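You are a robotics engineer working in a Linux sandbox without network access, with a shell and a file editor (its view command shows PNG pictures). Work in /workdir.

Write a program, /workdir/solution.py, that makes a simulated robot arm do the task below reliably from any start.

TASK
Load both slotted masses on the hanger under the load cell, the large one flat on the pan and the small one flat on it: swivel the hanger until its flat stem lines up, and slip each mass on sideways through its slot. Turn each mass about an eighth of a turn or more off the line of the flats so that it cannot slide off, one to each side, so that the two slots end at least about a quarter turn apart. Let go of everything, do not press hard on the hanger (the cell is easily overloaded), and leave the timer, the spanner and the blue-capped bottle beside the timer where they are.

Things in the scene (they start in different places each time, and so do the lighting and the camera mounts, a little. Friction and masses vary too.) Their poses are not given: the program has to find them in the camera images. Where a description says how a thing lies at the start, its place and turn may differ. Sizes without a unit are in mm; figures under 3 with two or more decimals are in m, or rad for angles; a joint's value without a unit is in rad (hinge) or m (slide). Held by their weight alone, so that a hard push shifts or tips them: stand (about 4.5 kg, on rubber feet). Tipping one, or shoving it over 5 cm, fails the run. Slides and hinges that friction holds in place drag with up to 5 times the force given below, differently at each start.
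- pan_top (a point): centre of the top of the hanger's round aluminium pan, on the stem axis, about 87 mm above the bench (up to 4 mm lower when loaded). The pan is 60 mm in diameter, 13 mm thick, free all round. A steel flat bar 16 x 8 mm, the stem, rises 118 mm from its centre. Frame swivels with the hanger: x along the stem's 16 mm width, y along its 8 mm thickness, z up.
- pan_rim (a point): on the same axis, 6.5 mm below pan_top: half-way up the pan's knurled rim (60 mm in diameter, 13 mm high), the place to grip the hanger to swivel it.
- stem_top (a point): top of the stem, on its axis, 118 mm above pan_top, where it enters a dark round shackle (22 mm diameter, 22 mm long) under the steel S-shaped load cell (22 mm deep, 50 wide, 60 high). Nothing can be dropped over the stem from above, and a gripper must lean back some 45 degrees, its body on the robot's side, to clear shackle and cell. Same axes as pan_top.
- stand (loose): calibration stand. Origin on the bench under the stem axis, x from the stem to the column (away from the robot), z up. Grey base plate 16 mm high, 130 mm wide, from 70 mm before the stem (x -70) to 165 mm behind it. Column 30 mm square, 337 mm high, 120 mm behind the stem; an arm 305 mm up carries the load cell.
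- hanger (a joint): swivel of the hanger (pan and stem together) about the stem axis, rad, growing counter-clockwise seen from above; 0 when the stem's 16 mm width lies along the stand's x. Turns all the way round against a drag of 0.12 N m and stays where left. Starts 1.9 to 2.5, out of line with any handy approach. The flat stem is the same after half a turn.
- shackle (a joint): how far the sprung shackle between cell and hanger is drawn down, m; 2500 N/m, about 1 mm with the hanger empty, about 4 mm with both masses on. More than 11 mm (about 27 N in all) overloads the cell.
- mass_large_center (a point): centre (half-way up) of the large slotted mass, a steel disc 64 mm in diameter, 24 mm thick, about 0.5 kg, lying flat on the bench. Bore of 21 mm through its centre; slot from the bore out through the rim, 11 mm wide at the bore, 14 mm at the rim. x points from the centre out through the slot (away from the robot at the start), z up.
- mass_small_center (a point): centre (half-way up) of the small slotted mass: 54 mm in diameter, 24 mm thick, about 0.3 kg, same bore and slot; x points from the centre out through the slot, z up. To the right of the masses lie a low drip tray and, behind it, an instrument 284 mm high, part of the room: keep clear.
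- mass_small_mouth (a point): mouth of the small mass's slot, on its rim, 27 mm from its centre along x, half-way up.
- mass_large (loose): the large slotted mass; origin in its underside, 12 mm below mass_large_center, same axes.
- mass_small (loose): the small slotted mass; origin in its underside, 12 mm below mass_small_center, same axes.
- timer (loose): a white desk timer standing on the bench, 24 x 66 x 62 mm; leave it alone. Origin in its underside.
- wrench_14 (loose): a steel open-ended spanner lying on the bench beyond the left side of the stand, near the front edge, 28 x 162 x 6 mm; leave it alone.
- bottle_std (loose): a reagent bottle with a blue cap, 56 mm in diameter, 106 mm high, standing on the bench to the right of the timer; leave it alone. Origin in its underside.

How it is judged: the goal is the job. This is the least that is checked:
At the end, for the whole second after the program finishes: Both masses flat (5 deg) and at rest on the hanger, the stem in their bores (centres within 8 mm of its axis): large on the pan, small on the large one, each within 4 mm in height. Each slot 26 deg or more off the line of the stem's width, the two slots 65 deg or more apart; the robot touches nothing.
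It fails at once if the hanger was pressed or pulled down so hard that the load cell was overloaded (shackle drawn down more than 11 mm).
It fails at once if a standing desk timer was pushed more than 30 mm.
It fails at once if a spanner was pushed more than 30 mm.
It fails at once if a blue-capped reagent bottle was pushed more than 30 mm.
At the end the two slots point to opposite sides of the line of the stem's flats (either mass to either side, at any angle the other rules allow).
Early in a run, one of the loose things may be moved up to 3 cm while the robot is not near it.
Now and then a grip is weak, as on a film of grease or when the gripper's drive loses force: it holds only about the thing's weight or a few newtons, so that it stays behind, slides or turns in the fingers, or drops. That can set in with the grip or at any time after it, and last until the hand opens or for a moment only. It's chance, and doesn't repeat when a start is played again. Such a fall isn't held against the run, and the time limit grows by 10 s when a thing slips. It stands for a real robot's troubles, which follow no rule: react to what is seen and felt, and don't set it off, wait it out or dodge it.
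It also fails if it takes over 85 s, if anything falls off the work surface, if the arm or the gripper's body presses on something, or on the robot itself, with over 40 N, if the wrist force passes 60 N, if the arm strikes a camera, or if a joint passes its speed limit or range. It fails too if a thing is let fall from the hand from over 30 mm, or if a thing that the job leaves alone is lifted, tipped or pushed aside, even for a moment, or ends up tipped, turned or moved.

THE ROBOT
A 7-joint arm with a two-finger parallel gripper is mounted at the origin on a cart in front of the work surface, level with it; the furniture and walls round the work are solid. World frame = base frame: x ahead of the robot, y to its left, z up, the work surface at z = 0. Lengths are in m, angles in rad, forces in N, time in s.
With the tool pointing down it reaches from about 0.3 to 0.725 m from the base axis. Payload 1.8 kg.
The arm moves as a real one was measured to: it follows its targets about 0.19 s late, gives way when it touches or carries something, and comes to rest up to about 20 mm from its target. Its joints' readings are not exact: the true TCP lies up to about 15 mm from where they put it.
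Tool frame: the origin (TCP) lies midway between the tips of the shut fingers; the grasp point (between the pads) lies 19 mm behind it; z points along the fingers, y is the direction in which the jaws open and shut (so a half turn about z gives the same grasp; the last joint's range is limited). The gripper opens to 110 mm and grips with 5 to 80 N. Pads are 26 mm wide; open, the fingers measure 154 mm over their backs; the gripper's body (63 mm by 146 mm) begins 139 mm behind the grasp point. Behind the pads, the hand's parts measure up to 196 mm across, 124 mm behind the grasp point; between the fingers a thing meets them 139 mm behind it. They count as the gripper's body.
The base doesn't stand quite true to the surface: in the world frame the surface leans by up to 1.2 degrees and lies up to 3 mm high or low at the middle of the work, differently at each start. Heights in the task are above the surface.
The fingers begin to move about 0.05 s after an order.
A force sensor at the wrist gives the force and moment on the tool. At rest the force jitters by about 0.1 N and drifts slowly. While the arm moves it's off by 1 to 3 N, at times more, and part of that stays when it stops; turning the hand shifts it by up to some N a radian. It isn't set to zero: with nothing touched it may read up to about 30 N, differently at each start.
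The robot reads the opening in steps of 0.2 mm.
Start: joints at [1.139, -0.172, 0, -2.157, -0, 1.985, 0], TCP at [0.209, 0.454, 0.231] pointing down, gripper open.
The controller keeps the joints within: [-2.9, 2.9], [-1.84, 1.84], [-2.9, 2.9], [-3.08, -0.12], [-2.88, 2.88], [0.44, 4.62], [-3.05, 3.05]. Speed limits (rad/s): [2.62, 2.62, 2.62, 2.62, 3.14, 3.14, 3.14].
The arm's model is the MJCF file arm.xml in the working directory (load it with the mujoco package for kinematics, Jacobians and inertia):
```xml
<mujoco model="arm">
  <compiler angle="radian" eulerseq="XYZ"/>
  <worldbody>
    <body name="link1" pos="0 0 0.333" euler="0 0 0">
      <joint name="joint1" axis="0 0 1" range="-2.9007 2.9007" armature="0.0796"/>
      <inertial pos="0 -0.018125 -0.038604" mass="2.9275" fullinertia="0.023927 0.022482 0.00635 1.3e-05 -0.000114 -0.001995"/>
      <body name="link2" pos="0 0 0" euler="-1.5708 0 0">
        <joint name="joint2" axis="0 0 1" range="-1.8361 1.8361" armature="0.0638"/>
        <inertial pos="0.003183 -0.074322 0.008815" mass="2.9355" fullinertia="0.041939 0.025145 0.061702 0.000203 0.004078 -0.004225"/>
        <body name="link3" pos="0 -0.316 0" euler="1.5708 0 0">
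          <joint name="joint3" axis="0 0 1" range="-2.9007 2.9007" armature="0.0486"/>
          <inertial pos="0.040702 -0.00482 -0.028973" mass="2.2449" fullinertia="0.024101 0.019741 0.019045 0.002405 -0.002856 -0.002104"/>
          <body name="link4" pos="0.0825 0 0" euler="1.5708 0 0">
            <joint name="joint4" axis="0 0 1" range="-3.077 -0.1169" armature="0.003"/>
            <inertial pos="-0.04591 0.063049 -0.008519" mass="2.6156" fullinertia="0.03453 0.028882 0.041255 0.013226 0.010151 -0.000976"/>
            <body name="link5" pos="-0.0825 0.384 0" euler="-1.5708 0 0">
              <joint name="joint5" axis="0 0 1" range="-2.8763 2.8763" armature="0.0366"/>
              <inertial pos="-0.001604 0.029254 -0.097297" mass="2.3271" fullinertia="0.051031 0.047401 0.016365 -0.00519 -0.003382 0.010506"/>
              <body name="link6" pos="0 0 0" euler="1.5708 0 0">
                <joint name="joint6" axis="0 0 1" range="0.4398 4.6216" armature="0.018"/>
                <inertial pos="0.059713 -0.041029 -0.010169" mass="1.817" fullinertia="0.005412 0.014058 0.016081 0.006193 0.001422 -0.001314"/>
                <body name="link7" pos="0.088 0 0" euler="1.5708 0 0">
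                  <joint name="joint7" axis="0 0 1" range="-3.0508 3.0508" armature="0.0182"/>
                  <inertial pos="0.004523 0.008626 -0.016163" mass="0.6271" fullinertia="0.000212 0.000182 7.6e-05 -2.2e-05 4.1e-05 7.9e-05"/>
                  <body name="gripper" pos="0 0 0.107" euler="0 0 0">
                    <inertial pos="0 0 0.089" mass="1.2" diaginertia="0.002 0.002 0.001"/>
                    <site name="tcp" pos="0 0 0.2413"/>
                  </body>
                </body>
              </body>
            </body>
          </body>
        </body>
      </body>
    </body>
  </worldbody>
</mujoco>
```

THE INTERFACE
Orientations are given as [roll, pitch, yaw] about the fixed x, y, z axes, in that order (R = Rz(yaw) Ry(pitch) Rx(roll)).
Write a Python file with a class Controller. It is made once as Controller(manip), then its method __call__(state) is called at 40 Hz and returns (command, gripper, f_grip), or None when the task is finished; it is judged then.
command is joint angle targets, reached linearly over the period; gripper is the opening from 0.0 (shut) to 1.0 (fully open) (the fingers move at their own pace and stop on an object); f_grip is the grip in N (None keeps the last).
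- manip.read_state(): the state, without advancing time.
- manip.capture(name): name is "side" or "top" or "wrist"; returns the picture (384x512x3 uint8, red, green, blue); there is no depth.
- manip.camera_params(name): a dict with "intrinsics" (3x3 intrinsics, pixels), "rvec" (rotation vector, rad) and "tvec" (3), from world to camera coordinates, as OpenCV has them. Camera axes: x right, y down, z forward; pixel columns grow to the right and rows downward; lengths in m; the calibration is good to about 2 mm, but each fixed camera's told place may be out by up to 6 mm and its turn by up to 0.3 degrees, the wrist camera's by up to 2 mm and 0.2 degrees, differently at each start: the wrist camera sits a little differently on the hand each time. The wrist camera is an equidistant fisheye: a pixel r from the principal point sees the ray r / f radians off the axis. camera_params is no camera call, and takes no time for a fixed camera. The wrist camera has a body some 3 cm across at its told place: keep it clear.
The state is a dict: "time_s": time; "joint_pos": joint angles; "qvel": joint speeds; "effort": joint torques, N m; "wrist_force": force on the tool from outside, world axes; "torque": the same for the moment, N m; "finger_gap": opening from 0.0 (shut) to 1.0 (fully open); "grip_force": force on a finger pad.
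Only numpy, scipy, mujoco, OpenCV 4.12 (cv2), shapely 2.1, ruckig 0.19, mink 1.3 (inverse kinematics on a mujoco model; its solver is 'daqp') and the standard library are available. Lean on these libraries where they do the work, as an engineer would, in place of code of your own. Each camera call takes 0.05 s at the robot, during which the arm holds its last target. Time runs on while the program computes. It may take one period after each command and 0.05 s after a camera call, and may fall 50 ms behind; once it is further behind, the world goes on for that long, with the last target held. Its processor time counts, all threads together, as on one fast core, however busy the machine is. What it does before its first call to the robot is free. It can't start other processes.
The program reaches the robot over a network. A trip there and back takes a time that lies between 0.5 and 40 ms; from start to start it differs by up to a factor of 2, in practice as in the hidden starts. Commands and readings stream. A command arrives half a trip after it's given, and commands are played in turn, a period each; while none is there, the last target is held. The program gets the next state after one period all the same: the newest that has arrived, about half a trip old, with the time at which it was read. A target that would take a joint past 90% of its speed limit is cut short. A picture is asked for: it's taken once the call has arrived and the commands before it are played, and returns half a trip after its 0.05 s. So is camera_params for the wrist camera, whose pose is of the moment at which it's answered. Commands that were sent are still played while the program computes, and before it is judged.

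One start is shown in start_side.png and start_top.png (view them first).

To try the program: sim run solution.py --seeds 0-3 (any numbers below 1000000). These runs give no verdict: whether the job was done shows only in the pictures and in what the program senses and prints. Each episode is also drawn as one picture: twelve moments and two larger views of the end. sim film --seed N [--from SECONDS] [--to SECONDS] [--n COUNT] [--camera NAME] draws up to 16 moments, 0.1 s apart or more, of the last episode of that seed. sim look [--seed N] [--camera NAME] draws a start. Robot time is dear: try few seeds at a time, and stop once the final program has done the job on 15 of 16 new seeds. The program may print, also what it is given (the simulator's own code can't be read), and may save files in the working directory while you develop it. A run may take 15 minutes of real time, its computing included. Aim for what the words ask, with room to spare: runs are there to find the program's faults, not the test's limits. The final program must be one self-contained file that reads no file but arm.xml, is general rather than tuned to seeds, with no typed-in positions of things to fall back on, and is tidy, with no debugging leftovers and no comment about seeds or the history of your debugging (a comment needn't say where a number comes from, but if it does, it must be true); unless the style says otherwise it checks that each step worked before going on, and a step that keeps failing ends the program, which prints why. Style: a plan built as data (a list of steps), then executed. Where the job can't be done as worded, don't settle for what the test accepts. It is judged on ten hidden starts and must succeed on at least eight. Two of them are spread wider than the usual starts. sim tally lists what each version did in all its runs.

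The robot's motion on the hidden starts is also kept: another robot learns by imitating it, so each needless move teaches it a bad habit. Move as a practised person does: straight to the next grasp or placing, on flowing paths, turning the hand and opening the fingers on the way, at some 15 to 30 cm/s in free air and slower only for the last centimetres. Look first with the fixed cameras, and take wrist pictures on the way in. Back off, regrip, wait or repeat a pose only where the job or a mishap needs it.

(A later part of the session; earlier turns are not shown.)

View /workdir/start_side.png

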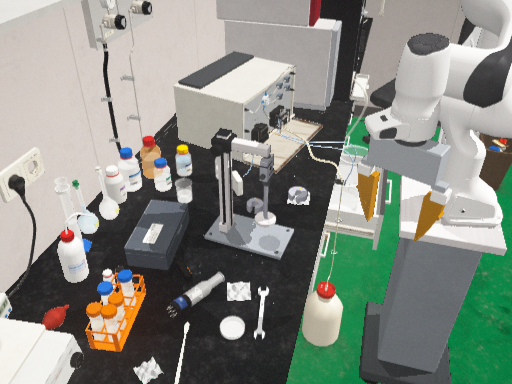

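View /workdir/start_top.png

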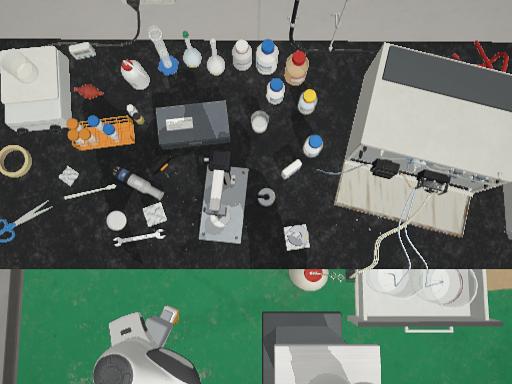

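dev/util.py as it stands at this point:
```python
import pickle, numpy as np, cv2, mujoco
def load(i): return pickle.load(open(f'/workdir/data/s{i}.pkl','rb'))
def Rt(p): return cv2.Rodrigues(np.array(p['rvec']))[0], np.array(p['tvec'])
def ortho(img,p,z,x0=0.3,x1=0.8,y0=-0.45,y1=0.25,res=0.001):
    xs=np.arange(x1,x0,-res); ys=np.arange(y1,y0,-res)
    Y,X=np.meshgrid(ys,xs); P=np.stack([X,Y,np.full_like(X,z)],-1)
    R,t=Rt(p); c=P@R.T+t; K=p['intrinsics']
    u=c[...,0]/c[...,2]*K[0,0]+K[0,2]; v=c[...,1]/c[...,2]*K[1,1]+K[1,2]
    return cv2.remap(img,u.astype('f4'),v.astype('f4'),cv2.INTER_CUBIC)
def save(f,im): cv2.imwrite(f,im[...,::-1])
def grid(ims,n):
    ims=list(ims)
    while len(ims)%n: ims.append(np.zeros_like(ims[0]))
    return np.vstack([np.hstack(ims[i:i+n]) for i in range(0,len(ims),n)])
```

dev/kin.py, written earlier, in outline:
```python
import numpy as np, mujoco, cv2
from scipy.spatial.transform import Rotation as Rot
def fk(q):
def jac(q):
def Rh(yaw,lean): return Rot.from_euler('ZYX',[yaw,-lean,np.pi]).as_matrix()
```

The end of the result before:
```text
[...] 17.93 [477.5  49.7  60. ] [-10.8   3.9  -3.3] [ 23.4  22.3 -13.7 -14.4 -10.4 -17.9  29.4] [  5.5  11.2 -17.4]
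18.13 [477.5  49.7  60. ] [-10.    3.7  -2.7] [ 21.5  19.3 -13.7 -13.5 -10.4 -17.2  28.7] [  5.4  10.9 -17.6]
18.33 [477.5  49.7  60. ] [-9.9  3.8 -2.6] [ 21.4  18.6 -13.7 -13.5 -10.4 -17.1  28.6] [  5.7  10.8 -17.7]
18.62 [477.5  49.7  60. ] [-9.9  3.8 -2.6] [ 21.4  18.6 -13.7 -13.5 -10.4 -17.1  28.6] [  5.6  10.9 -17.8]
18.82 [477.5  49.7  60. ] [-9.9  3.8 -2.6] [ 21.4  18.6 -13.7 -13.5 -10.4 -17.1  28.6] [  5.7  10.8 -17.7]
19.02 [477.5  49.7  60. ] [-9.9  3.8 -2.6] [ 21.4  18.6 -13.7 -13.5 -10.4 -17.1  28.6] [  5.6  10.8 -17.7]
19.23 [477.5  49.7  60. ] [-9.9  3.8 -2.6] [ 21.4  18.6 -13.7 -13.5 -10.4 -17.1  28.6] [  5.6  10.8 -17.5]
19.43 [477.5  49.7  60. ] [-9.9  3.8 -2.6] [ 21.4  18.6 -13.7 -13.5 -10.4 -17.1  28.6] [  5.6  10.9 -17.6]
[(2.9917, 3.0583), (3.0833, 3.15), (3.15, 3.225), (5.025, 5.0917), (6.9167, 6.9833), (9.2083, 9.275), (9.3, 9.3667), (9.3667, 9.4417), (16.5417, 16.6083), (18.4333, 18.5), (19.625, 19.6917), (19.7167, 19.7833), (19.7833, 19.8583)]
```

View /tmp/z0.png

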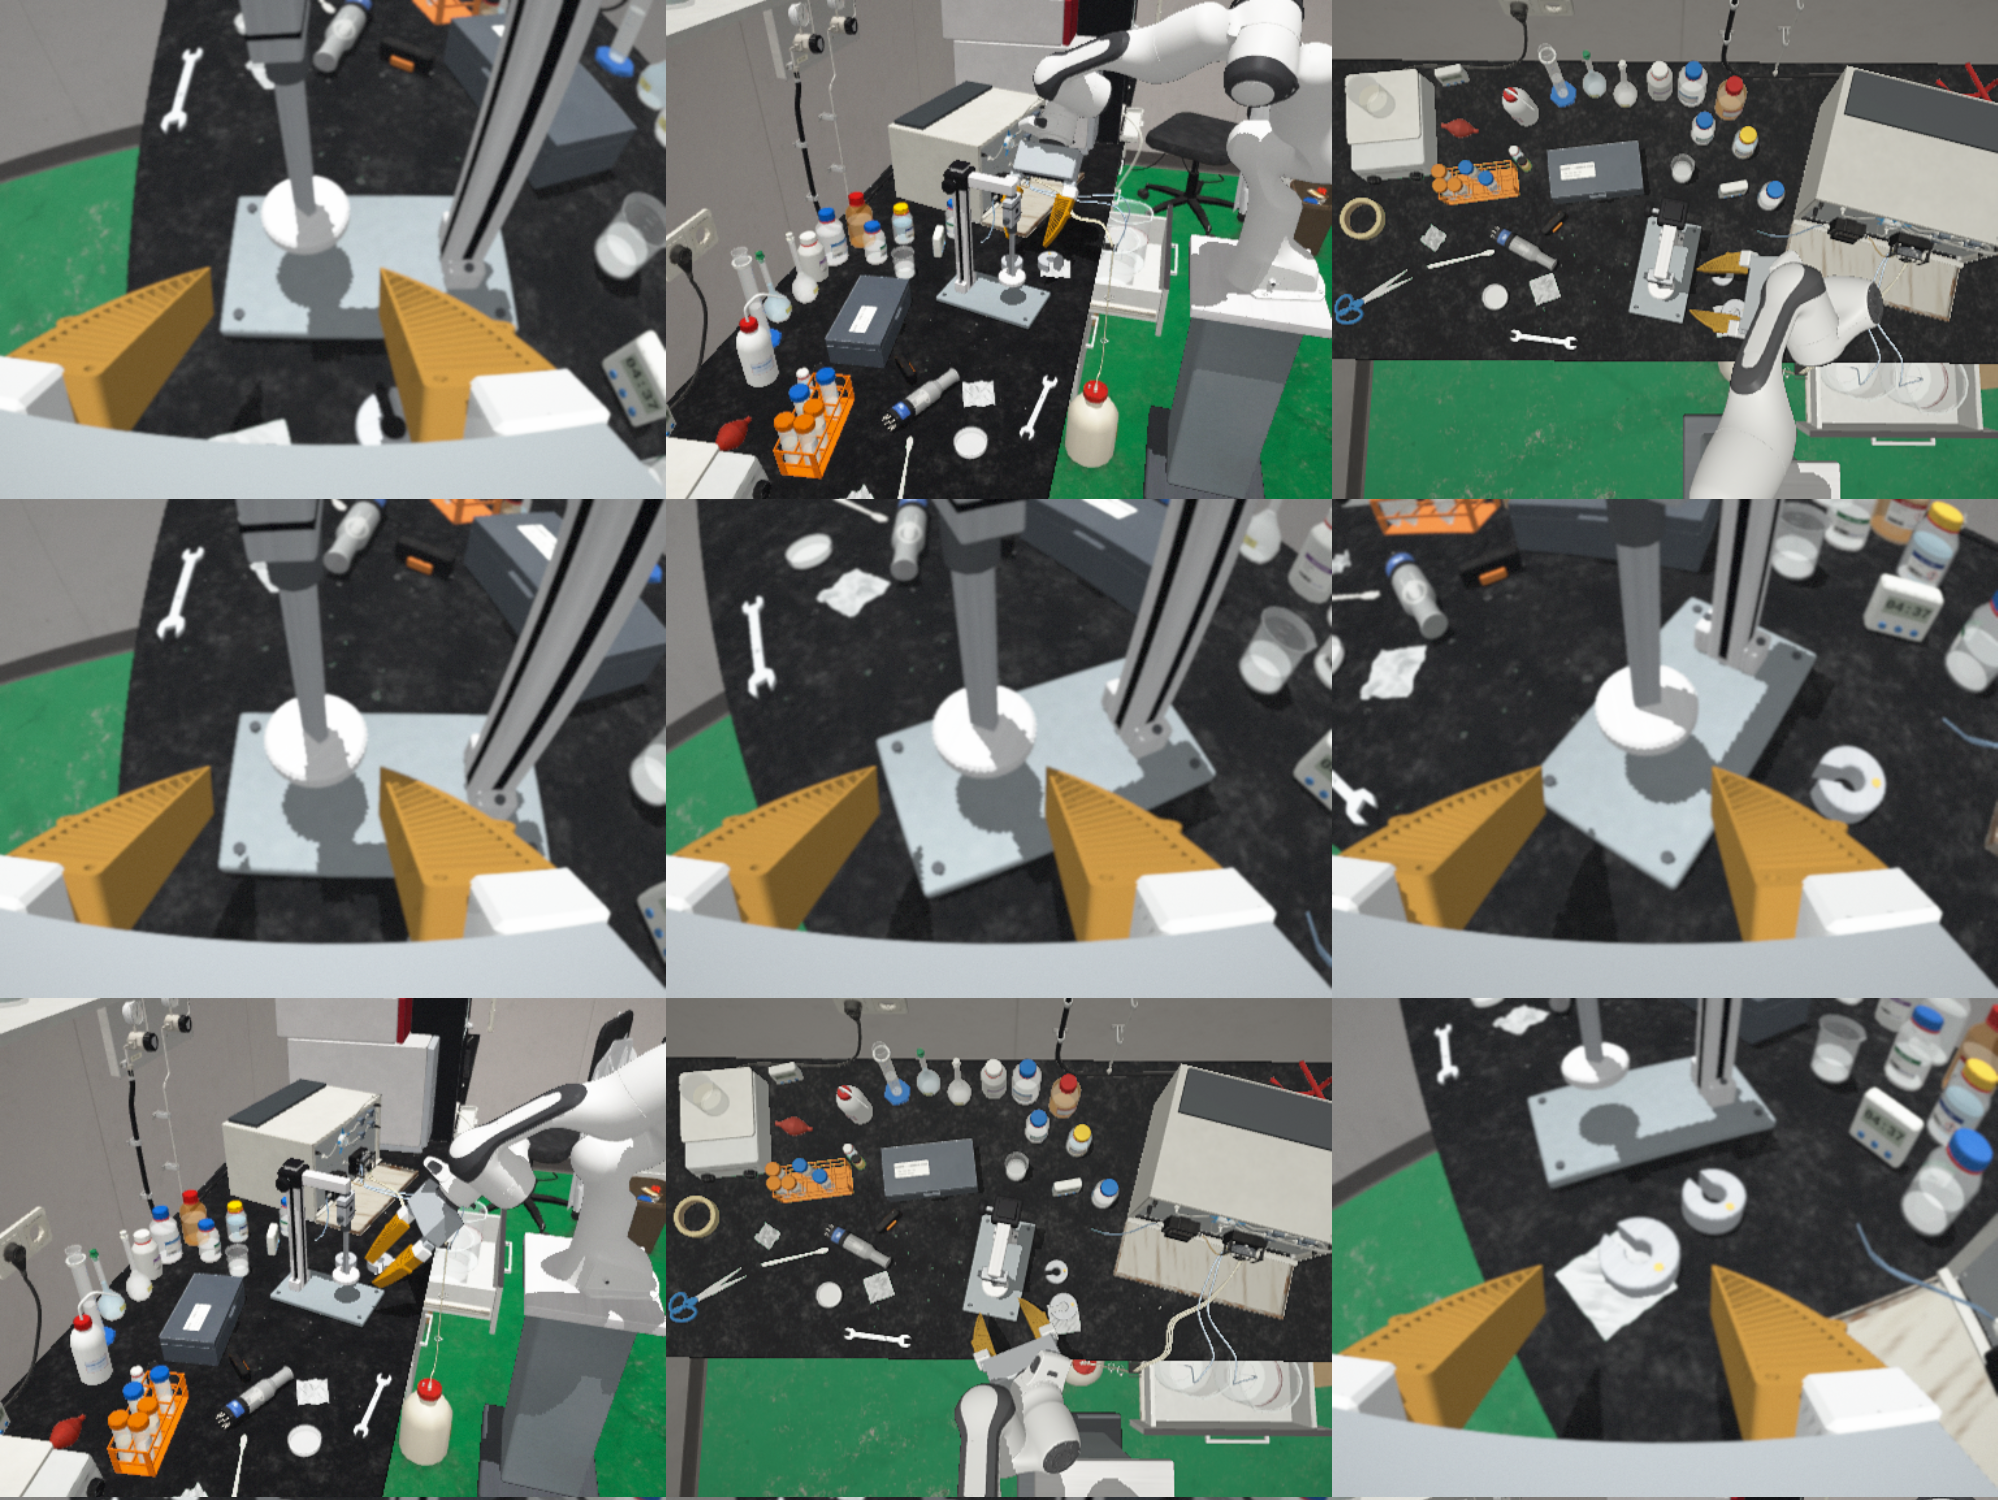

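```bash
cd /workdir/dev; cat > idn.py <<'E'
from util import *
from kin import *
from scipy.optimize import lsq_linear
log,pics=pickle.load(open('../data/e1.pkl','rb'))
np.set_printoptions(precision=2,suppress=True,linewidth=200)
t=np.array([s['time_s'] for s,c in log]);q=np.array([s['joint_pos'] for s,c in log]);v=np.array([s['qvel'] for s,c in log]);ef=np.array([s['effort'] for s,c in log]);C=np.array([c for s,c in log])
acc=np.gradient(v,t,axis=0)
G=[];MA=[]
for a,b,c in zip(q,v,acc):
    D.qpos[:]=a;D.qvel[:]=b;mujoco.mj_forward(M,D);G.append(D.qfrc_bias.copy());r=np.zeros(7);mujoco.mj_mulM(M,D,r,c);MA.append(r)
G=np.array(G);MA=np.array(MA)
for k in range(0,len(t),16): print('%.2f'%t[k],ef[k]-G[k],MA[k],v[k])
Js=np.array([jac(a) for a in q])
for dl in (0.025,.04,.05,.065,.08):
  Cd=np.array([np.interp(t-dl,t,C[:,j]) for j in range(7)]).T;e=Cd-q
  A=[]
  for k in range(len(t)):
    J=Js[k];P=J[:3].T@J[:3];O=J[3:].T@J[3:]
    A.append(np.c_[np.diag(e[k]),P@e[k],O@e[k],-np.diag(v[k]),-P@v[k],-O@v[k],np.eye(7),-np.diag(np.tanh(v[k]/.02))])
  A=np.array(A)
  y=(ef-G);x=np.linalg.lstsq(A.reshape(-1,A.shape[2]),y.ravel(),rcond=None)[0];print(dl,x,(A@x-y).std(0),y.std(0))
E
python idn.py
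```

```text
0.00 [-0.14 -0.6  -0.18  0.24  0.01  0.01  0.06] [ 0.61  0.23  0.62 -0.2   0.04 -0.06 -0.  ] [-0.   -0.   -0.   -0.    0.    0.01  0.  ]
0.39 [-0.97  0.52 -2.03 -0.41  0.7  -0.31 -0.59] [-1.27  0.98 -1.42 -0.5   0.05 -0.06 -0.02] [-0.    0.03 -0.06 -0.03  0.04  0.   -0.01]
0.79 [-0.91  1.53 -2.51 -0.76  0.66 -0.88 -0.66] [-1.77  2.27 -1.97 -1.16  0.01 -0.11 -0.04] [ 0.07  0.37 -0.74 -0.07  0.69 -0.11 -1.12]
1.19 [ 0.31  0.06 -1.03 -0.3   0.68 -0.99 -0.59] [-0.61  0.33 -0.6  -0.21  0.    0.02 -0.01] [ 0.13  0.67 -1.21 -0.09  1.13 -0.2  -1.85]
1.59 [ 1.75 -0.59  0.05  0.11  0.68 -1.21 -0.48] [ 1.08 -0.57  0.93  0.41 -0.01 -0.12  0.03] [ 0.11  0.53 -1.12 -0.07  1.02 -0.21 -1.69]
1.99 [ 2.31  0.53  0.63 -0.31  0.68 -1.25 -0.43] [ 1.85  0.29  2.1  -0.09 -0.15 -0.31  0.04] [ 0.11  0.24 -0.58 -0.01  0.49 -0.1  -0.83]
2.39 [ 0.69  0.44 -1.29 -0.25  0.87 -0.92 -0.51] [ 0.29  0.01  0.49 -0.13 -0.05 -0.08  0.02] [ 0.04  0.06 -0.03 -0.    0.04  0.   -0.07]
2.79 [ 0.17  0.32 -2.01 -0.14  0.93 -0.8  -0.54] [-0.   -0.03  0.02 -0.05 -0.01 -0.01  0.  ] [-0.    0.01  0.   -0.   -0.    0.    0.  ]
3.42 [ 0.3   0.38 -1.77 -0.16  0.93 -0.81 -0.53] [ 0.03 -0.05 -0.01  0.02  0.01 -0.    0.  ] [ 0. -0. -0. -0.  0.  0.  0.]
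3.83 [ 0.39  0.79  0.46 -0.18  0.9   0.36 -0.53] [ 0.66  0.35  0.76  0.02 -0.01 -0.09 -0.  ] [ 0.    0.04  0.14 -0.01  0.13 -0.   -0.  ]
4.22 [-1.66 -0.08 -1.38 -0.03  0.93  0.68 -0.45] [-0.84 -0.49 -1.04  0.04  0.01  0.09  0.  ] [ 0.    0.04  0.1  -0.    0.05  0.07 -0.  ]
4.62 [-1.44  0.04 -0.8  -0.05  0.91  0.6  -0.45] [-0.04 -0.02 -0.03 -0.05 -0.01 -0.01 -0.  ] [-0. -0. -0.  0. -0.  0.  0.]
5.03 [-1.44  0.04 -0.8  -0.06  0.91  0.6  -0.45] [ 0.08  0.09  0.08  0.05 -0.   -0.01  0.  ] [-0.  0.  0.  0.  0. -0.  0.]
5.52 [ 2.04 -0.33 -1.66 -0.88  0.9   0.55  0.35] [ 1.66  0.02  0.36 -0.55  0.02 -0.06 -0.  ] [ 0.24 -0.   -0.15 -0.22  0.25  0.2   0.  ]
5.92 [ 0.15  1.01 -1.51  0.38  0.81  0.58  0.51] [-0.22  0.33  0.3   0.45 -0.05 -0.02 -0.01] [ 0.99  0.02 -0.46 -0.53  0.54  0.57  0.44]
6.32 [-0.55  0.62 -2.38 -0.11  0.89  0.72  0.52] [-0.95 -0.37 -0.56  0.11  0.02  0.05 -0.01] [ 0.03  0.01 -0.05 -0.03  0.01  0.02  0.03]
6.72 [ 0.05  0.58 -1.71 -0.24  0.86  0.61  0.54] [ 0.08 -0.02  0.03  0.08 -0.   -0.01 -0.  ] [-0. -0. -0.  0.  0. -0.  0.]
7.21 [ 0.23  0.62 -1.7  -0.3   0.89  0.66  0.55] [ 0.09 -0.06  0.    0.17  0.03 -0.02  0.  ] [ 0.   -0.   -0.    0.    0.01 -0.    0.01]
7.61 [ 2.18  1.36 -0.72  0.05  0.82  0.58  0.56] [ 1.81  0.36  1.11  0.41  0.01 -0.1   0.02] [ 0.55 -0.   -0.08 -0.18  0.42  0.57  0.4 ]
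8.01 [-0.41  0.68 -0.13  0.14  0.63  0.67  0.5 ] [-0.9  -0.13 -0.   -0.41 -0.06 -0.01 -0.01] [0.59 0.   0.17 0.   0.45 0.98 0.7 ]
8.41 [-0.72 -0.77 -1.14  0.65  0.64  0.83  0.48] [-1.19 -0.39 -1.04 -0.38  0.01  0.02 -0.03] [ 0.02 -0.01  0.13  0.08  0.09  0.27  0.19]
8.81 [-0.43 -0.24 -0.59  1.12  0.61  0.84  0.45] [ 0.15  0.14  0.11  0.13 -0.01 -0.02  0.  ] [-0.   -0.03 -0.   -0.   -0.    0.01  0.  ]
9.21 [-0.45 -0.35 -0.6   1.12  0.61  0.84  0.46] [-0.03 -0.04 -0.   -0.03  0.01 -0.01 -0.  ] [-0. -0.  0.  0.  0. -0. -0.]
9.84 [-0.1  -0.27 -1.15  1.08  0.13  0.82  0.54] [ 0.08 -0.05  0.08 -0.01  0.   -0.02 -0.  ] [ 0.   -0.    0.    0.   -0.    0.    0.01]
10.24 [-0.08 -0.26 -1.14  1.1   0.12  0.81  0.54] [ 0.04  0.08  0.07 -0.01 -0.   -0.   -0.  ] [ 0.  0. -0. -0.  0.  0. -0.]
10.64 [ 0.32 -0.12 -1.61  1.08 -0.42  0.82  0.54] [-0.03 -0.    0.02 -0.06 -0.    0.   -0.  ] [ 0.   -0.    0.    0.   -0.   -0.    0.01]
11.04 [ 0.33 -0.1  -1.62  1.11 -0.42  0.8   0.54] [-0.08 -0.02 -0.07  0.03 -0.01  0.01 -0.  ] [ 0.  0. -0.  0. -0.  0.  0.]
11.44 [ 0.43 -0.24 -1.12  1.03 -0.42  0.85  0.54] [-0.06  0.01 -0.03 -0.05 -0.    0.01  0.  ] [ 0.  0.  0.  0. -0.  0.  0.]
11.84 [ 0.43 -0.23 -1.13  1.1  -0.42  0.83  0.54] [ 0.01 -0.04  0.04  0.03 -0.   -0.01  0.  ] [ 0. -0.  0.  0. -0.  0.  0.]
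12.24 [ 0.5  -0.37 -0.65  1.04 -0.41  0.84  0.53] [ 0.03  0.1   0.05 -0.01 -0.01  0.   -0.  ] [-0. -0.  0.  0.  0.  0.  0.]
12.64 [ 0.52 -0.36 -0.65  1.1  -0.42  0.84  0.54] [-0.02  0.02 -0.06  0.02 -0.    0.01  0.  ] [ 0.  0.  0. -0. -0. -0.  0.]
13.04 [ 0.38 -0.31 -1.05  0.58 -0.29  0.86  0.54] [-0.26 -0.   -0.17 -0.15  0.01  0.03 -0.  ] [ 0.01  0.    0.   -0.    0.    0.    0.01]
13.44 [ 0.45 -0.31 -1.01  0.61 -0.3   0.84  0.55] [-0.06  0.04 -0.03 -0.1  -0.    0.02 -0.  ] [-0. -0. -0.  0.  0. -0.  0.]
13.84 [ 0.4  -0.28 -1.38  0.11 -0.19  0.85  0.53] [-0.18 -0.04 -0.08 -0.09  0.    0.01 -0.  ] [ 0.02  0.   -0.    0.    0.    0.01  0.01]
14.24 [ 0.47 -0.28 -1.36  0.13 -0.2   0.85  0.54] [-0.1   0.02 -0.1  -0.08  0.01  0.03  0.  ] [ 0.  0. -0. -0.  0. -0.  0.]
14.64 [-0.45  0.5  -2.95 -1.75 -1.04 -0.65 -0.61] [-1.09 -0.39 -1.34 -1.08 -0.03  0.02 -0.03] [ 0.13 -0.   -0.26 -0.13 -0.1  -0.15 -0.03]
15.04 [-4.27  1.08 -2.51  0.3  -0.93 -0.51 -0.57] [-3.1  -0.31 -1.24  0.51 -0.09  0.17 -0.03] [-0.59  0.25 -0.8  -0.39 -0.88 -1.49 -0.93]
15.44 [ 1.18  0.22  1.74  3.31 -0.55 -0.92 -0.43] [ 2.56  0.57  1.82  1.68  0.14 -0.24  0.03] [-1.47 -0.    0.16  0.37 -0.75 -1.02 -0.92]
15.84 [ 0.43 -0.05  0.54  1.49 -0.7  -0.97 -0.5 ] [ 1.65  0.45  0.62 -0.13 -0.   -0.13  0.02] [-0.19 -0.03  0.11  0.11 -0.05 -0.1  -0.09]
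16.24 [-1.06 -0.13 -0.3   1.55 -0.69 -0.81 -0.53] [ 0.11  0.03  0.02  0.09  0.01 -0.01 -0.  ] [ 0. -0. -0. -0. -0.  0.  0.]
16.73 [-1.04 -0.12 -0.3   1.54 -0.69 -0.81 -0.54] [ 0.02 -0.06  0.02 -0.05 -0.   -0.01 -0.  ] [ 0. -0.  0. -0. -0. -0. -0.]
17.13 [-1.35 -0.7   0.66  1.29  1.    0.62 -0.55] [ 0.18 -0.05  0.87 -0.14  0.08 -0.03 -0.01] [-0.11 -0.01  0.29  0.    0.12  0.02 -0.05]
17.53 [-1.84 -0.83 -1.2   1.68  0.92  0.67 -0.53] [-0.41 -0.08 -0.91  0.19  0.01  0.08  0.  ] [-0.17 -0.04  0.39  0.03  0.19  0.15 -0.07]
17.93 [-1.43 -0.88 -0.27  1.33  0.84  0.58 -0.54] [ 0.    0.02  0.04 -0.05 -0.01 -0.    0.  ] [-0.02 -0.02 -0.    0.01  0.    0.01 -0.01]
18.33 [-1.45 -0.89 -0.29  1.38  0.83  0.59 -0.54] [ 0.04 -0.    0.03  0.07  0.   -0.01 -0.  ] [ 0.  0. -0. -0. -0.  0.  0.]
18.82 [-1.46 -0.89 -0.29  1.38  0.84  0.59 -0.53] [ 0.04 -0.   -0.01  0.11  0.01 -0.   -0.  ] [-0. -0.  0. -0. -0. -0.  0.]
19.23 [-1.46 -0.89 -0.29  1.37  0.83  0.59 -0.54] [-0.03 -0.07 -0.02  0.04  0.01 -0.01  0.  ] [ 0. -0.  0. -0.  0. -0. -0.]
0.025 [ 22.98  22.93  24.9   18.    20.92  19.94  11.07 146.42   0.85   4.48   5.27   5.33   3.66   3.59   3.47   2.13  26.02   0.4   -0.15  -0.28  -0.45   0.26   0.02   0.01   0.04  -0.22   0.01  -0.52
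  -0.19  -0.39  -0.09  -0.27] [0.46 0.27 0.36 0.38 0.27 0.24 0.24] [1.18 0.61 0.9  0.86 0.63 0.73 0.52]
0.04 [ 26.55  23.92  29.65  21.18  23.75  21.74  12.26 157.41   1.43   4.93   5.15   5.86   4.28   3.72   3.48   2.17  25.55   0.57  -0.13  -0.29  -0.4    0.21   0.02  -0.01   0.04  -0.15   0.04  -0.45
  -0.16  -0.33  -0.04  -0.23] [0.44 0.25 0.34 0.37 0.24 0.2  0.21] [1.18 0.61 0.9  0.86 0.63 0.73 0.52]
0.05 [ 29.35  24.46  33.43  23.6   25.73  22.92  13.06 165.01   1.9    5.28   5.04   6.25   4.73   3.76   3.45   2.18  25.09   0.69  -0.13  -0.3   -0.36   0.17   0.01  -0.02   0.05  -0.1    0.06  -0.4
  -0.15  -0.29  -0.01  -0.21] [0.42 0.25 0.32 0.36 0.21 0.18 0.2 ] [1.18 0.61 0.9  0.86 0.63 0.73 0.52]
0.065 [ 33.83  25.13  39.28  27.33  28.24  24.37  14.08 175.53   2.64   5.73   4.84   6.72   5.32   3.68   3.31   2.13  24.     0.88  -0.12  -0.31  -0.3    0.12   0.01  -0.04   0.05  -0.02   0.08  -0.32
  -0.14  -0.23   0.03  -0.17] [0.39 0.24 0.3  0.35 0.18 0.15 0.17] [1.18 0.61 0.9  0.86 0.63 0.73 0.52]
0.08 [ 38.7   25.58  45.46  30.96  30.28  25.52  14.96 185.85   3.41   6.13   4.59   7.07   5.81   3.46   3.09   2.03  22.61   1.06  -0.11  -0.32  -0.24   0.06   0.    -0.06   0.06   0.06   0.08  -0.23
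  -0.13  -0.18   0.06  -0.14] [0.37 0.24 0.29 0.36 0.16 0.13 0.14] [1.18 0.61 0.9  0.86 0.63 0.73 0.52]
```

```bash
cd /workdir/dev; cat >> idn.py <<'E'
print('----')
y=ef-G
st=[k for k in range(8,len(t)) if abs(C[k]-C[k-8]).max()<2e-4 and abs(v[k]).max()<.01]
e=C-q
for j in range(7):
    A=np.array([[e[k,j],(Js[k][:3].T@Js[k][:3]@e[k])[j],(Js[k][3:].T@Js[k][3:]@e[k])[j],1] for k in st])
    x=np.linalg.lstsq(A,y[st,j],rcond=None)[0];print(j,x,(A@x-y[st,j]).std(),y[st,j].std())
for dl in (2,2.5,3,3.5,4,4.5,5,6):
  I=np.arange(len(t));Cd=np.array([np.interp(I-dl,I,C[:,j]) for j in range(7)]).T;e=Cd-q;o=[]
  for j in range(7):
    A=np.array([[e[k,j],(Js[k][:3].T@Js[k][:3]@e[k])[j],(Js[k][3:].T@Js[k][3:]@e[k])[j],-v[k,j],-(Js[k][:3].T@Js[k][:3]@v[k])[j],-(Js[k][3:].T@Js[k][3:]@v[k])[j],1] for k in I])
    x=np.linalg.lstsq(A,y[:,j],rcond=None)[0];o.append(np.r_[x,(A@x-y[:,j]).std()])
  print(dl,np.array(o)[:,-1])
  if dl in(3,4,5):print(np.array(o))
E
python idn.py | sed -n '/----/,$p'
```

```text
----
0 [ 35.18 272.48  -6.07  -0.06] 0.07139617121290369 0.8472680610789436
1 [ 25.2  146.49  18.79  -0.33] 0.0536341282700365 0.4399130959066051
2 [ 56.93 209.14  -4.22  -0.26] 0.041156285378236256 0.5436231639230595
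3 [66.66 85.33  1.99 -0.02] 0.13584395444866842 0.6344754159439085
4 [35.34 90.97  7.3   0.08] 0.028724695625273657 0.6172896442101532
5 [25.7  73.39  7.76  0.02] 0.028131078071985248 0.5275214033010396
6 [10.17  0.   14.76  0.09] 0.00512014989583247 0.5240452312952495
2 [0.39 0.16 0.33 0.35 0.19 0.17 0.15]
2.5 [0.37 0.14 0.29 0.35 0.15 0.15 0.12]
3 [0.34 0.13 0.25 0.34 0.12 0.13 0.09]
[[ 30.71 223.06  -5.61   5.07  31.06  -0.19  -0.09   0.34]
 [ 25.26  94.79  10.36   5.9   -0.12   1.78  -0.27   0.13]
 [ 48.52 205.02   0.5    7.1   29.33   1.17  -0.22   0.25]
 [ 33.25 152.96   5.79   5.78  19.31   1.2    0.08   0.34]
 [ 32.15 109.66   8.02   3.75   8.25   1.66   0.06   0.12]
 [ 25.4  176.31  -0.36   3.49  24.96   0.15  -0.02   0.13]
 [  7.57   0.    16.7    1.07   0.     2.78   0.09   0.09]]
3.5 [0.32 0.12 0.22 0.35 0.09 0.11 0.06]
4 [0.31 0.11 0.21 0.36 0.06 0.09 0.03]
[[ 37.48 249.38  -3.51   5.99  26.36   0.86  -0.06   0.31]
 [ 25.77 113.8   12.09   5.6   -1.66   1.91  -0.29   0.11]
 [ 58.14 247.26  -3.58   7.28  30.55   0.77  -0.13   0.21]
 [ 36.71 169.62   7.11   5.87  18.67   1.22  -0.     0.36]
 [ 34.34  97.69   9.93   3.36   7.32   1.67   0.05   0.06]
 [ 25.77 152.58   3.89   2.92  17.4    0.88  -0.04   0.09]
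 [  9.3   -0.    15.66   1.09   0.     2.35   0.09   0.03]]
4.5 [0.31 0.12 0.23 0.37 0.06 0.07 0.01]
5 [0.31 0.12 0.27 0.4  0.07 0.07 0.03]
[[ 43.81 275.01  -0.29   6.57  20.05   2.04  -0.03   0.31]
 [ 25.36 111.21  15.84   4.82  -4.74   1.99  -0.29   0.12]
 [ 62.51 280.6   -7.75   6.16  30.24   0.49  -0.07   0.27]
 [ 35.95 186.44   7.88   4.99  17.65   1.08  -0.05   0.4 ]
 [ 34.91  93.02  10.67   2.58   7.07   1.57   0.04   0.07]
 [ 25.99 128.55   7.14   2.37  11.5    1.17  -0.04   0.07]
 [ 10.89  -0.    13.91   1.     0.     1.86   0.09   0.03]]
6 [0.36 0.15 0.37 0.46 0.12 0.08 0.07]
```

```bash
cd /workdir/dev; cat > idn2.py <<'E'
exec(open('idn.py').read().split('for k in range(0,len(t),16)')[0])
def jf(q):
    fk(q);mujoco.mj_comPos(M,D);J=np.zeros((6,7));mujoco.mj_jacBody(M,D,J[:3],J[3:],8);return J
Js=np.array([jf(a) for a in q]);y=ef-G;I=np.arange(len(t))
for dl in (3.5,4,4.5):
  Cd=np.array([np.interp(I-dl,I,C[:,j]) for j in range(7)]).T;e=Cd-q;o=[]
  for j in range(7):
    A=np.array([[e[k,j],(Js[k][:3].T@Js[k][:3]@e[k])[j],(Js[k][3:].T@Js[k][3:]@e[k])[j],-v[k,j],-(Js[k][:3].T@Js[k][:3]@v[k])[j],-(Js[k][3:].T@Js[k][3:]@v[k])[j],1] for k in I])
    x=np.linalg.lstsq(A,y[:,j],rcond=None)[0];o.append(np.r_[x,(A@x-y[:,j]).std()])
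  print(dl);print(np.array(o))
Kq=np.diag([40,30,50,25,35,25,10.]);Kd=np.diag([4,6,5,5,3,2,1.]);Kx=np.diag([400,400,400,15,15,15.]);Dx=np.diag([37,37,37,2,2,2.])
tau=np.array([(Kq+J.T@Kx@J)@a-(Kd+J.T@Dx@J)@b for J,a,b in zip(Js,e,v)])
for k in range(0,len(t),12): print('%.2f'%t[k],(y-tau)[k],(tau-MA)[k],v[k])
for j in range(7):
    m=abs(v[:,j])>.02;A=np.c_[np.sign(v[m,j]),v[m,j],np.ones(m.sum()),MA[m,j]];x=np.linalg.lstsq(A,tau[m,j],rcond=None)[0];print(j,x,(A@x-tau[m,j]).std())
E
python idn2.py
```

```text
3.5
[[ 37.11 314.4   10.41   5.74  37.61   1.8   -0.27   0.19]
 [ 23.4  141.9   21.13   5.33   8.37   3.12  -0.25   0.14]
 [ 41.85 284.75  15.11   5.45  37.26   3.07  -0.39   0.19]
 [ 21.45 357.85  16.79   4.89  45.34   2.93  -0.11   0.18]
 [ 33.76 419.41  13.42   3.71  41.06   2.09   0.09   0.09]
 [ 25.31 457.35  13.07   3.06  55.57   2.1   -0.04   0.08]
 [  8.4    0.    16.32   1.09  -0.     2.58   0.09   0.06]]
4
[[ 39.23 348.28  11.44   5.88  37.18   2.03  -0.27   0.16]
 [ 24.34 217.85  21.87   5.78  14.17   3.36  -0.27   0.13]
 [ 46.73 337.24  15.6    5.88  38.64   2.85  -0.32   0.14]
 [ 20.2  400.21  19.03   4.78  47.     3.08  -0.19   0.18]
 [ 34.65 430.07  14.73   3.47  41.1    2.11   0.08   0.05]
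 [ 25.58 431.74  14.35   2.78  46.72   2.18  -0.05   0.06]
 [  9.3   -0.    15.66   1.09  -0.     2.35   0.09   0.03]]
4.5
[[ 40.81 382.74  12.56   5.87  36.02   2.23  -0.27   0.14]
 [ 25.28 301.61  22.62   6.14  19.1    3.56  -0.3    0.11]
 [ 50.57 391.26  15.67   5.96  39.36   2.57  -0.27   0.1 ]
 [ 17.18 443.03  21.14   4.3   47.95   3.18  -0.26   0.21]
 [ 35.02 440.41  15.59   3.09  39.96   2.07   0.07   0.02]
 [ 25.78 407.7   15.22   2.52  39.23   2.13  -0.06   0.04]
 [ 10.1    0.    14.87   1.05  -0.     2.1    0.09   0.01]]
0.00 [-0.22 -0.63 -0.26  0.26  0.01  0.03  0.07] [-0.53 -0.2  -0.54  0.18 -0.04  0.03 -0.01] [-0.   -0.   -0.   -0.    0.    0.01  0.  ]
0.29 [-0.04 -0.35 -0.06 -0.1  -0.02 -0.06  0.05] [-0.2  -0.07 -0.63  0.23  0.3  -0.03 -0.15] [ 0.    0.01 -0.   -0.02 -0.    0.    0.  ]
0.59 [-0.07 -0.48  0.37  0.09 -0.05 -0.02  0.12] [ 0.79 -0.36 -1.08  0.3   0.68 -0.72 -0.72] [ 0.02  0.16 -0.37 -0.07  0.38 -0.01 -0.58]
0.89 [-0.1  -0.24  1.08  0.3  -0.06  0.1   0.17] [ 1.17 -0.33 -1.34 -0.07  0.73 -0.93 -0.77] [ 0.09  0.47 -0.9  -0.07  0.84 -0.14 -1.36]
1.19 [-0.03  0.69  1.72 -0.29 -0.04 -0.02  0.19] [ 0.95 -0.96 -2.16  0.2   0.72 -0.99 -0.77] [ 0.13  0.67 -1.21 -0.09  1.13 -0.2  -1.85]
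1.49 [-0.33  0.43  1.89 -0.75 -0.08 -0.13  0.19] [ 1.22 -0.55 -2.51  0.52  0.76 -0.97 -0.71] [ 0.13  0.6  -1.2  -0.08  1.11 -0.22 -1.82]
1.79 [-0.72 -0.31  1.16 -0.64 -0.05 -0.11  0.2 ] [ 1.16  0.42 -2.44  0.24  0.78 -0.91 -0.68] [ 0.11  0.38 -0.9  -0.04  0.79 -0.16 -1.31]
2.09 [-0.64 -0.58  0.2  -0.31  0.03 -0.06  0.16] [ 0.94  0.81 -1.94  0.18  0.83 -0.83 -0.63] [ 0.09  0.19 -0.41  0.    0.35 -0.07 -0.59]
2.39 [-0.48 -0.52 -0.3  -0.23  0.08 -0.07  0.09] [ 0.88  0.96 -1.48  0.11  0.83 -0.78 -0.62] [ 0.04  0.06 -0.03 -0.    0.04  0.   -0.07]
2.69 [-0.4  -0.46 -0.31 -0.26  0.08 -0.08  0.08] [ 0.61  0.85 -1.63  0.07  0.84 -0.73 -0.62] [ 0.01  0.02  0.   -0.    0.    0.   -0.01]
2.99 [-0.39 -0.47 -0.31 -0.18  0.09 -0.08  0.08] [ 0.57  0.86 -1.68  0.07  0.82 -0.71 -0.62] [-0. -0. -0.  0.  0. -0. -0.]
3.52 [-0.41 -0.47 -0.37 -0.21  0.08 -0.08  0.07] [ 0.74  0.91 -0.83  0.04  0.84 -0.67 -0.61] [ 0.01  0.   -0.   -0.01  0.03 -0.   -0.01]
3.83 [-0.4  -0.46 -0.53 -0.19  0.07 -0.08  0.08] [ 0.14  0.9   0.23 -0.01  0.84  0.54 -0.62] [ 0.    0.04  0.14 -0.01  0.13 -0.   -0.  ]
4.12 [-0.41 -0.43 -0.5  -0.21  0.06 -0.11  0.08] [-0.48  0.8   0.    0.09  0.85  0.72 -0.54] [-0.    0.05  0.16  0.    0.09  0.1   0.  ]
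4.42 [-0.46 -0.42 -0.38 -0.24  0.09 -0.05  0.09] [-0.75  0.47 -0.25  0.27  0.82  0.64 -0.53] [-0.    0.   -0.   -0.    0.    0.01 -0.  ]
4.72 [-0.44 -0.44 -0.35 -0.25  0.09 -0.07  0.09] [-0.77  0.44 -0.3   0.29  0.83  0.65 -0.54] [-0.  0. -0.  0.  0. -0.  0.]
5.03 [-0.4  -0.42 -0.31 -0.23  0.08 -0.08  0.09] [-1.12  0.37 -0.56  0.13  0.83  0.69 -0.53] [-0.  0.  0.  0.  0. -0.  0.]
5.42 [-0.53 -0.45 -0.3  -0.13  0.08 -0.1   0.07] [ 0.82  0.12 -1.35 -0.09  0.83  0.72 -0.21] [ 0.01 -0.   -0.   -0.05  0.1   0.07 -0.  ]
5.72 [-1.3  -0.34  0.55  0.44  0.03 -0.29  0.04] [ 1.74  0.37 -2.4  -0.62  0.83  0.9   0.5 ] [ 0.89  0.   -0.52 -0.56  0.52  0.48  0.34]
6.02 [-1.1  -0.35  0.32  0.26  0.06 -0.28  0.04] [ 1.43  1.19 -2.16 -0.36  0.8   0.9   0.47] [ 0.79  0.05 -0.33 -0.41  0.42  0.47  0.37]
6.32 [-0.3  -0.39 -0.23 -0.17  0.08 -0.07  0.08] [ 0.7   1.38 -1.58 -0.06  0.79  0.74  0.45] [ 0.03  0.01 -0.05 -0.03  0.01  0.02  0.03]
6.62 [-0.27 -0.4  -0.29 -0.26  0.09 -0.06  0.09] [ 0.14  0.96 -1.63 -0.01  0.77  0.7   0.45] [ 0.  0. -0. -0.  0. -0.  0.]
6.92 [-0.24 -0.39 -0.3  -0.21  0.1  -0.07  0.09] [ 0.29  0.97 -1.44  0.1   0.76  0.67  0.45] [ 0. -0.  0.  0.  0. -0.  0.]
7.31 [-0.39 -0.38 -0.34 -0.2   0.09 -0.09  0.07] [ 0.7   0.97 -1.63 -0.08  0.78  0.8   0.47] [ 0.03  0.   -0.   -0.02  0.07  0.05  0.05]
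7.61 [-0.98 -0.33 -0.13  0.08  0.05 -0.34  0.01] [ 1.36  1.33 -1.7  -0.44  0.75  1.02  0.52] [ 0.55 -0.   -0.08 -0.18  0.42  0.57  0.4 ]
7.91 [-1.16 -0.17 -0.27  0.2   0.04 -0.49 -0.02] [ 1.53  1.39  0.07 -0.44  0.69  1.19  0.54] [ 0.74  0.01  0.05 -0.08  0.51  0.99  0.71]
8.21 [-0.54 -0.21 -0.58 -0.13  0.06 -0.31  0.02] [1.02 0.27 0.51 1.37 0.59 1.04 0.48] [ 0.24 -0.    0.27  0.07  0.25  0.7   0.52]
8.51 [-0.2  -0.2  -0.31 -0.35  0.07 -0.04  0.09] [ 0.3  -0.18  0.18  1.44  0.55  0.86  0.43] [-0.   -0.03  0.03  0.04  0.04  0.12  0.05]
8.81 [-0.16 -0.22 -0.27 -0.3   0.07 -0.01  0.09] [-0.43 -0.17 -0.43  1.29  0.55  0.87  0.36] [-0.   -0.03 -0.   -0.   -0.    0.01  0.  ]
9.11 [-0.18 -0.23 -0.25 -0.31  0.06 -0.01  0.09] [-0.24 -0.08 -0.37  1.44  0.55  0.85  0.37] [-0.  0.  0.  0. -0.  0. -0.]
9.64 [-0.13 -0.24 -0.27 -0.24  0.07 -0.03  0.09] [ 0.18 -0.12 -0.8   1.43  0.14  0.84  0.45] [ 0.   -0.   -0.    0.01  0.    0.02 -0.  ]
9.94 [-0.16 -0.26 -0.29 -0.3   0.08 -0.02  0.1 ] [ 0.08  0.04 -0.85  1.4   0.05  0.82  0.44] [ 0. -0. -0. -0.  0. -0.  0.]
10.24 [-0.17 -0.24 -0.28 -0.3   0.08  0.    0.09] [ 0.05 -0.1  -0.93  1.41  0.04  0.81  0.45] [ 0.  0. -0. -0.  0.  0. -0.]
10.54 [-0.2  -0.24 -0.3  -0.29  0.07 -0.    0.08] [ 0.52  0.06 -1.31  1.36 -0.47  0.84  0.44] [-0.    0.   -0.01  0.01 -0.   -0.    0.01]
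10.84 [-0.16 -0.22 -0.24 -0.31  0.05 -0.    0.08] [ 0.48  0.13 -1.41  1.43 -0.48  0.81  0.46] [ 0.  0.  0. -0. -0.  0.  0.]
11.14 [-0.15 -0.27 -0.24 -0.28  0.07 -0.03  0.08] [ 0.42  0.18 -1.47  1.42 -0.51  0.84  0.45] [ 0. -0.  0.  0.  0.  0.  0.]
11.44 [-0.14 -0.25 -0.22 -0.33  0.06 -0.01  0.08] [ 0.63 -0.   -0.87  1.41 -0.48  0.86  0.46] [ 0.  0.  0.  0. -0.  0.  0.]
11.74 [-0.18 -0.28 -0.25 -0.36  0.08 -0.02  0.09] [ 0.65  0.09 -0.88  1.46 -0.5   0.87  0.44] [-0. -0.  0. -0.  0. -0.  0.]
12.04 [-0.15 -0.22 -0.28 -0.26  0.06 -0.03  0.08] [ 0.77 -0.13 -0.32  1.49 -0.5   0.85  0.46] [ 0.    0.   -0.    0.01 -0.    0.    0.01]
12.34 [-0.21 -0.24 -0.29 -0.32  0.09 -0.01  0.09] [ 0.73 -0.1  -0.37  1.44 -0.49  0.85  0.45] [-0.  0. -0.  0.  0. -0. -0.]
12.64 [-0.16 -0.24 -0.25 -0.35  0.05 -0.    0.09] [ 0.7  -0.14 -0.34  1.43 -0.46  0.84  0.45] [ 0.  0.  0. -0. -0. -0.  0.]
12.94 [-0.19 -0.26 -0.25 -0.34  0.07 -0.    0.09] [ 0.8  -0.11 -0.66  1.   -0.37  0.83  0.45] [ 0.03 -0.   -0.   -0.    0.    0.02  0.02]
13.24 [-0.17 -0.23 -0.26 -0.28  0.06 -0.01  0.09] [ 0.65 -0.09 -0.76  0.93 -0.37  0.85  0.45] [-0.  0.  0.  0. -0. -0.  0.]
13.54 [-0.16 -0.23 -0.26 -0.31  0.05  0.    0.08] [ 0.69 -0.09 -0.74  0.92 -0.35  0.84  0.46] [ 0.  0.  0. -0. -0.  0. -0.]
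13.84 [-0.17 -0.24 -0.26 -0.3   0.07 -0.01  0.09] [ 0.75  0.   -1.04  0.5  -0.26  0.85  0.45] [ 0.02  0.   -0.    0.    0.    0.01  0.01]
14.14 [-0.16 -0.26 -0.26 -0.29  0.05 -0.01  0.09] [ 0.53 -0.02 -1.18  0.43 -0.26  0.87  0.45] [-0. -0. -0.  0. -0. -0. -0.]
14.44 [-0.15 -0.26 -0.21 -0.31  0.08 -0.01  0.11] [ 0.6   0.02 -1.4   0.22 -0.32  0.77  0.37] [ 0. -0.  0. -0.  0. -0.  0.]
14.74 [-0.45 -0.31  0.27  0.09  0.08  0.25  0.15] [ 1.02  1.63 -1.93 -0.61 -1.07 -0.92 -0.73] [ 0.14  0.03 -0.53 -0.3  -0.25 -0.57 -0.31]
15.04 [ 0.09 -0.4   0.16  0.87  0.11  0.63  0.21] [-1.27  1.79 -1.43 -1.07 -0.95 -1.32 -0.75] [-0.59  0.25 -0.8  -0.39 -0.88 -1.49 -0.93]
15.34 [2.43 0.25 0.2  0.88 0.17 0.34 0.24] [-3.68  0.65 -0.72  0.78 -0.87 -1.06 -0.72] [-1.57  0.01  0.01  0.25 -0.92 -1.28 -1.1 ]
15.64 [ 1.18 -0.13 -0.3  -0.14  0.12  0.04  0.16] [-2.46 -0.31  0.23  1.59 -0.82 -0.81 -0.65] [-0.87 -0.07  0.3   0.35 -0.34 -0.44 -0.45]
15.94 [-0.24 -0.41 -0.34 -0.15  0.1  -0.08  0.09] [-1.1   0.13  0.13  1.66 -0.81 -0.74 -0.62] [-0.01  0.    0.05  0.04 -0.01 -0.02 -0.01]
16.24 [-0.31 -0.42 -0.3  -0.18  0.09 -0.06  0.1 ] [-0.86  0.26 -0.02  1.64 -0.79 -0.74 -0.63] [ 0. -0. -0. -0. -0.  0.  0.]
16.54 [-0.28 -0.42 -0.28 -0.12  0.1  -0.07  0.09] [-0.8   0.33  0.06  1.57 -0.83 -0.74 -0.62] [ 0. -0. -0.  0.  0.  0.  0.]
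16.93 [-0.3  -0.39 -0.39 -0.13  0.08 -0.06  0.1 ] [-1.14 -0.    0.2   1.56 -0.33 -0.45 -0.63] [-0.    0.    0.04  0.    0.    0.   -0.  ]
17.23 [-0.07 -0.31 -0.77 -0.06  0.06 -0.15  0.1 ] [-1.51 -0.4   0.44  1.65  0.87  0.79 -0.64] [-0.15 -0.04  0.43  0.    0.25  0.16 -0.09]
17.53 [-0.11 -0.31 -0.74 -0.15  0.09 -0.13  0.1 ] [-1.32 -0.44  0.45  1.64  0.82  0.71 -0.63] [-0.17 -0.04  0.39  0.03  0.19  0.15 -0.07]
17.83 [-0.27 -0.37 -0.27 -0.18  0.08 -0.08  0.08] [-1.27 -0.58  0.03  1.56  0.8   0.67 -0.62] [-0.02 -0.02  0.01  0.02 -0.    0.01 -0.  ]
18.13 [-0.33 -0.36 -0.27 -0.17  0.1  -0.06  0.09] [-1.23 -0.57 -0.11  1.62  0.75  0.67 -0.62] [-0.   -0.01  0.    0.    0.    0.01 -0.  ]
18.43 [-0.3  -0.39 -0.24 -0.24  0.08 -0.1   0.1 ] [-1.22 -0.41 -0.13  1.79  0.78  0.71 -0.63] [ 0. -0. -0. -0. -0. -0.  0.]
18.82 [-0.31 -0.4  -0.25 -0.19  0.09 -0.11  0.1 ] [-1.18 -0.49 -0.03  1.47  0.74  0.7  -0.63] [-0. -0.  0. -0. -0. -0.  0.]
19.12 [-0.31 -0.38 -0.29 -0.12  0.09 -0.09  0.09] [-1.25 -0.56 -0.09  1.5   0.74  0.68 -0.62] [ 0.  0. -0.  0.  0. -0.  0.]
19.43 [-0.32 -0.39 -0.3  -0.17  0.08 -0.08  0.08] [-1.06 -0.48  0.04  1.63  0.76  0.66 -0.62] [ 0. -0. -0. -0. -0.  0. -0.]
0 [ 0.98  1.25 -0.22  0.95] 0.2381279626242713
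1 [ 0.85 -2.72  0.42  0.64] 0.3798767189058629
2 [ 0.81  0.68 -0.69  0.83] 0.2459000074773609
3 [0.62 1.37 0.66 0.82] 0.3307185592991661
4 [ 0.86 -0.02 -0.08  1.09] 0.08555602241820079
5 [ 0.8   0.29 -0.03  0.76] 0.0715625898726071
6 [ 0.55  0.07 -0.09  2.05] 0.01501927997203947
```

```bash
cd /workdir/dev; cat > plant.py <<'E'
import numpy as np, mujoco
Kq=np.diag([40,30,50,25,35,25,10.]);Kd=np.diag([4,6,5,5,3,2,1.]);Kx=np.diag([400,400,400,15,15,15.]);Dx=np.diag([37,37,37,2,2,2.])
class Plant:
    def __init__(s,q,F=(1.05,.9,1.,1.,.85,.78,.55),B=(-.2,.4,-.65,.6,-.05,0,-.09),delay=.0875):
        s.m=mujoco.MjModel.from_xml_path('/workdir/arm.xml');s.m.opt.timestep=.0025;s.m.opt.gravity[:]=0;s.m.dof_frictionloss[:]=F;s.m.dof_solimp[:,:2]=.99,.999
        s.d=mujoco.MjData(s.m);s.d.qpos[:]=q;s.B=np.array(B);s.T=[-1,0];s.C=[q,q];s.delay=delay;mujoco.mj_forward(s.m,s.d)
    def step(s,c,dt=.025):
        if c is not None: s.T+=[s.d.time+1e-6,s.d.time+.025];s.C+=[s.C[-1],c]
        T=np.array(s.T[-24:]);C=np.array(s.C[-24:])
        for i in range(round(dt/.0025)):
            J=np.zeros((6,7));mujoco.mj_jacBody(s.m,s.d,J[:3],J[3:],8)
            cd=np.array([np.interp(s.d.time-s.delay,T,C[:,j]) for j in range(7)])
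            s.d.qfrc_applied[:]=(Kq+J.T@Kx@J)@(cd-s.d.qpos)-(Kd+J.T@Dx@J)@s.d.qvel-s.B+s.d.qfrc_bias
            mujoco.mj_step(s.m,s.d)
if __name__=='__main__':
    import pickle
    from scipy.optimize import least_squares
    log,pics=pickle.load(open('../data/e1.pkl','rb'));np.set_printoptions(precision=3,suppress=True,linewidth=200)
    def res(x):
        p=Plant(log[0][0]['joint_pos'],x[:7],x[7:14],x[14]/10);o=[]
        for (a,c),(b,_) in zip(log,log[1:]):
            p.step(c,.025*round((b['time_s']-a['time_s'])/.025));o.append(p.d.qpos-b['joint_pos'])
        return np.array(o).ravel()
    x=np.r_[1.05,.9,1,1,.85,.78,.55,-.2,.4,-.65,.6,-.05,0,-.09,.875];print(res(x).reshape(-1,7).std(0)*1e3)
    r=least_squares(res,x,diff_step=None,loss='soft_l1',f_scale=.003,max_nfev=6,jac=lambda x:(lambda r0:np.array([(res(x+.02*e)-r0)/.02 for e in np.eye(15)]).T)(res(x)));print(r.x,r.fun.reshape(-1,7).std(0)*1e3)
E
time python plant.py
```

```text
[6.259 8.375 3.478 2.806 2.23  5.107 3.687]
[ 1.131  0.74   0.88   1.052  0.768  0.831  0.567 -0.198  0.407 -0.497  0.4   -0.126 -0.087 -0.056  0.927] [4.847 6.321 2.861 2.478 2.26  3.252 2.807]

real	0m23.301s
user	0m25.288s
sys	0m0.064s
```

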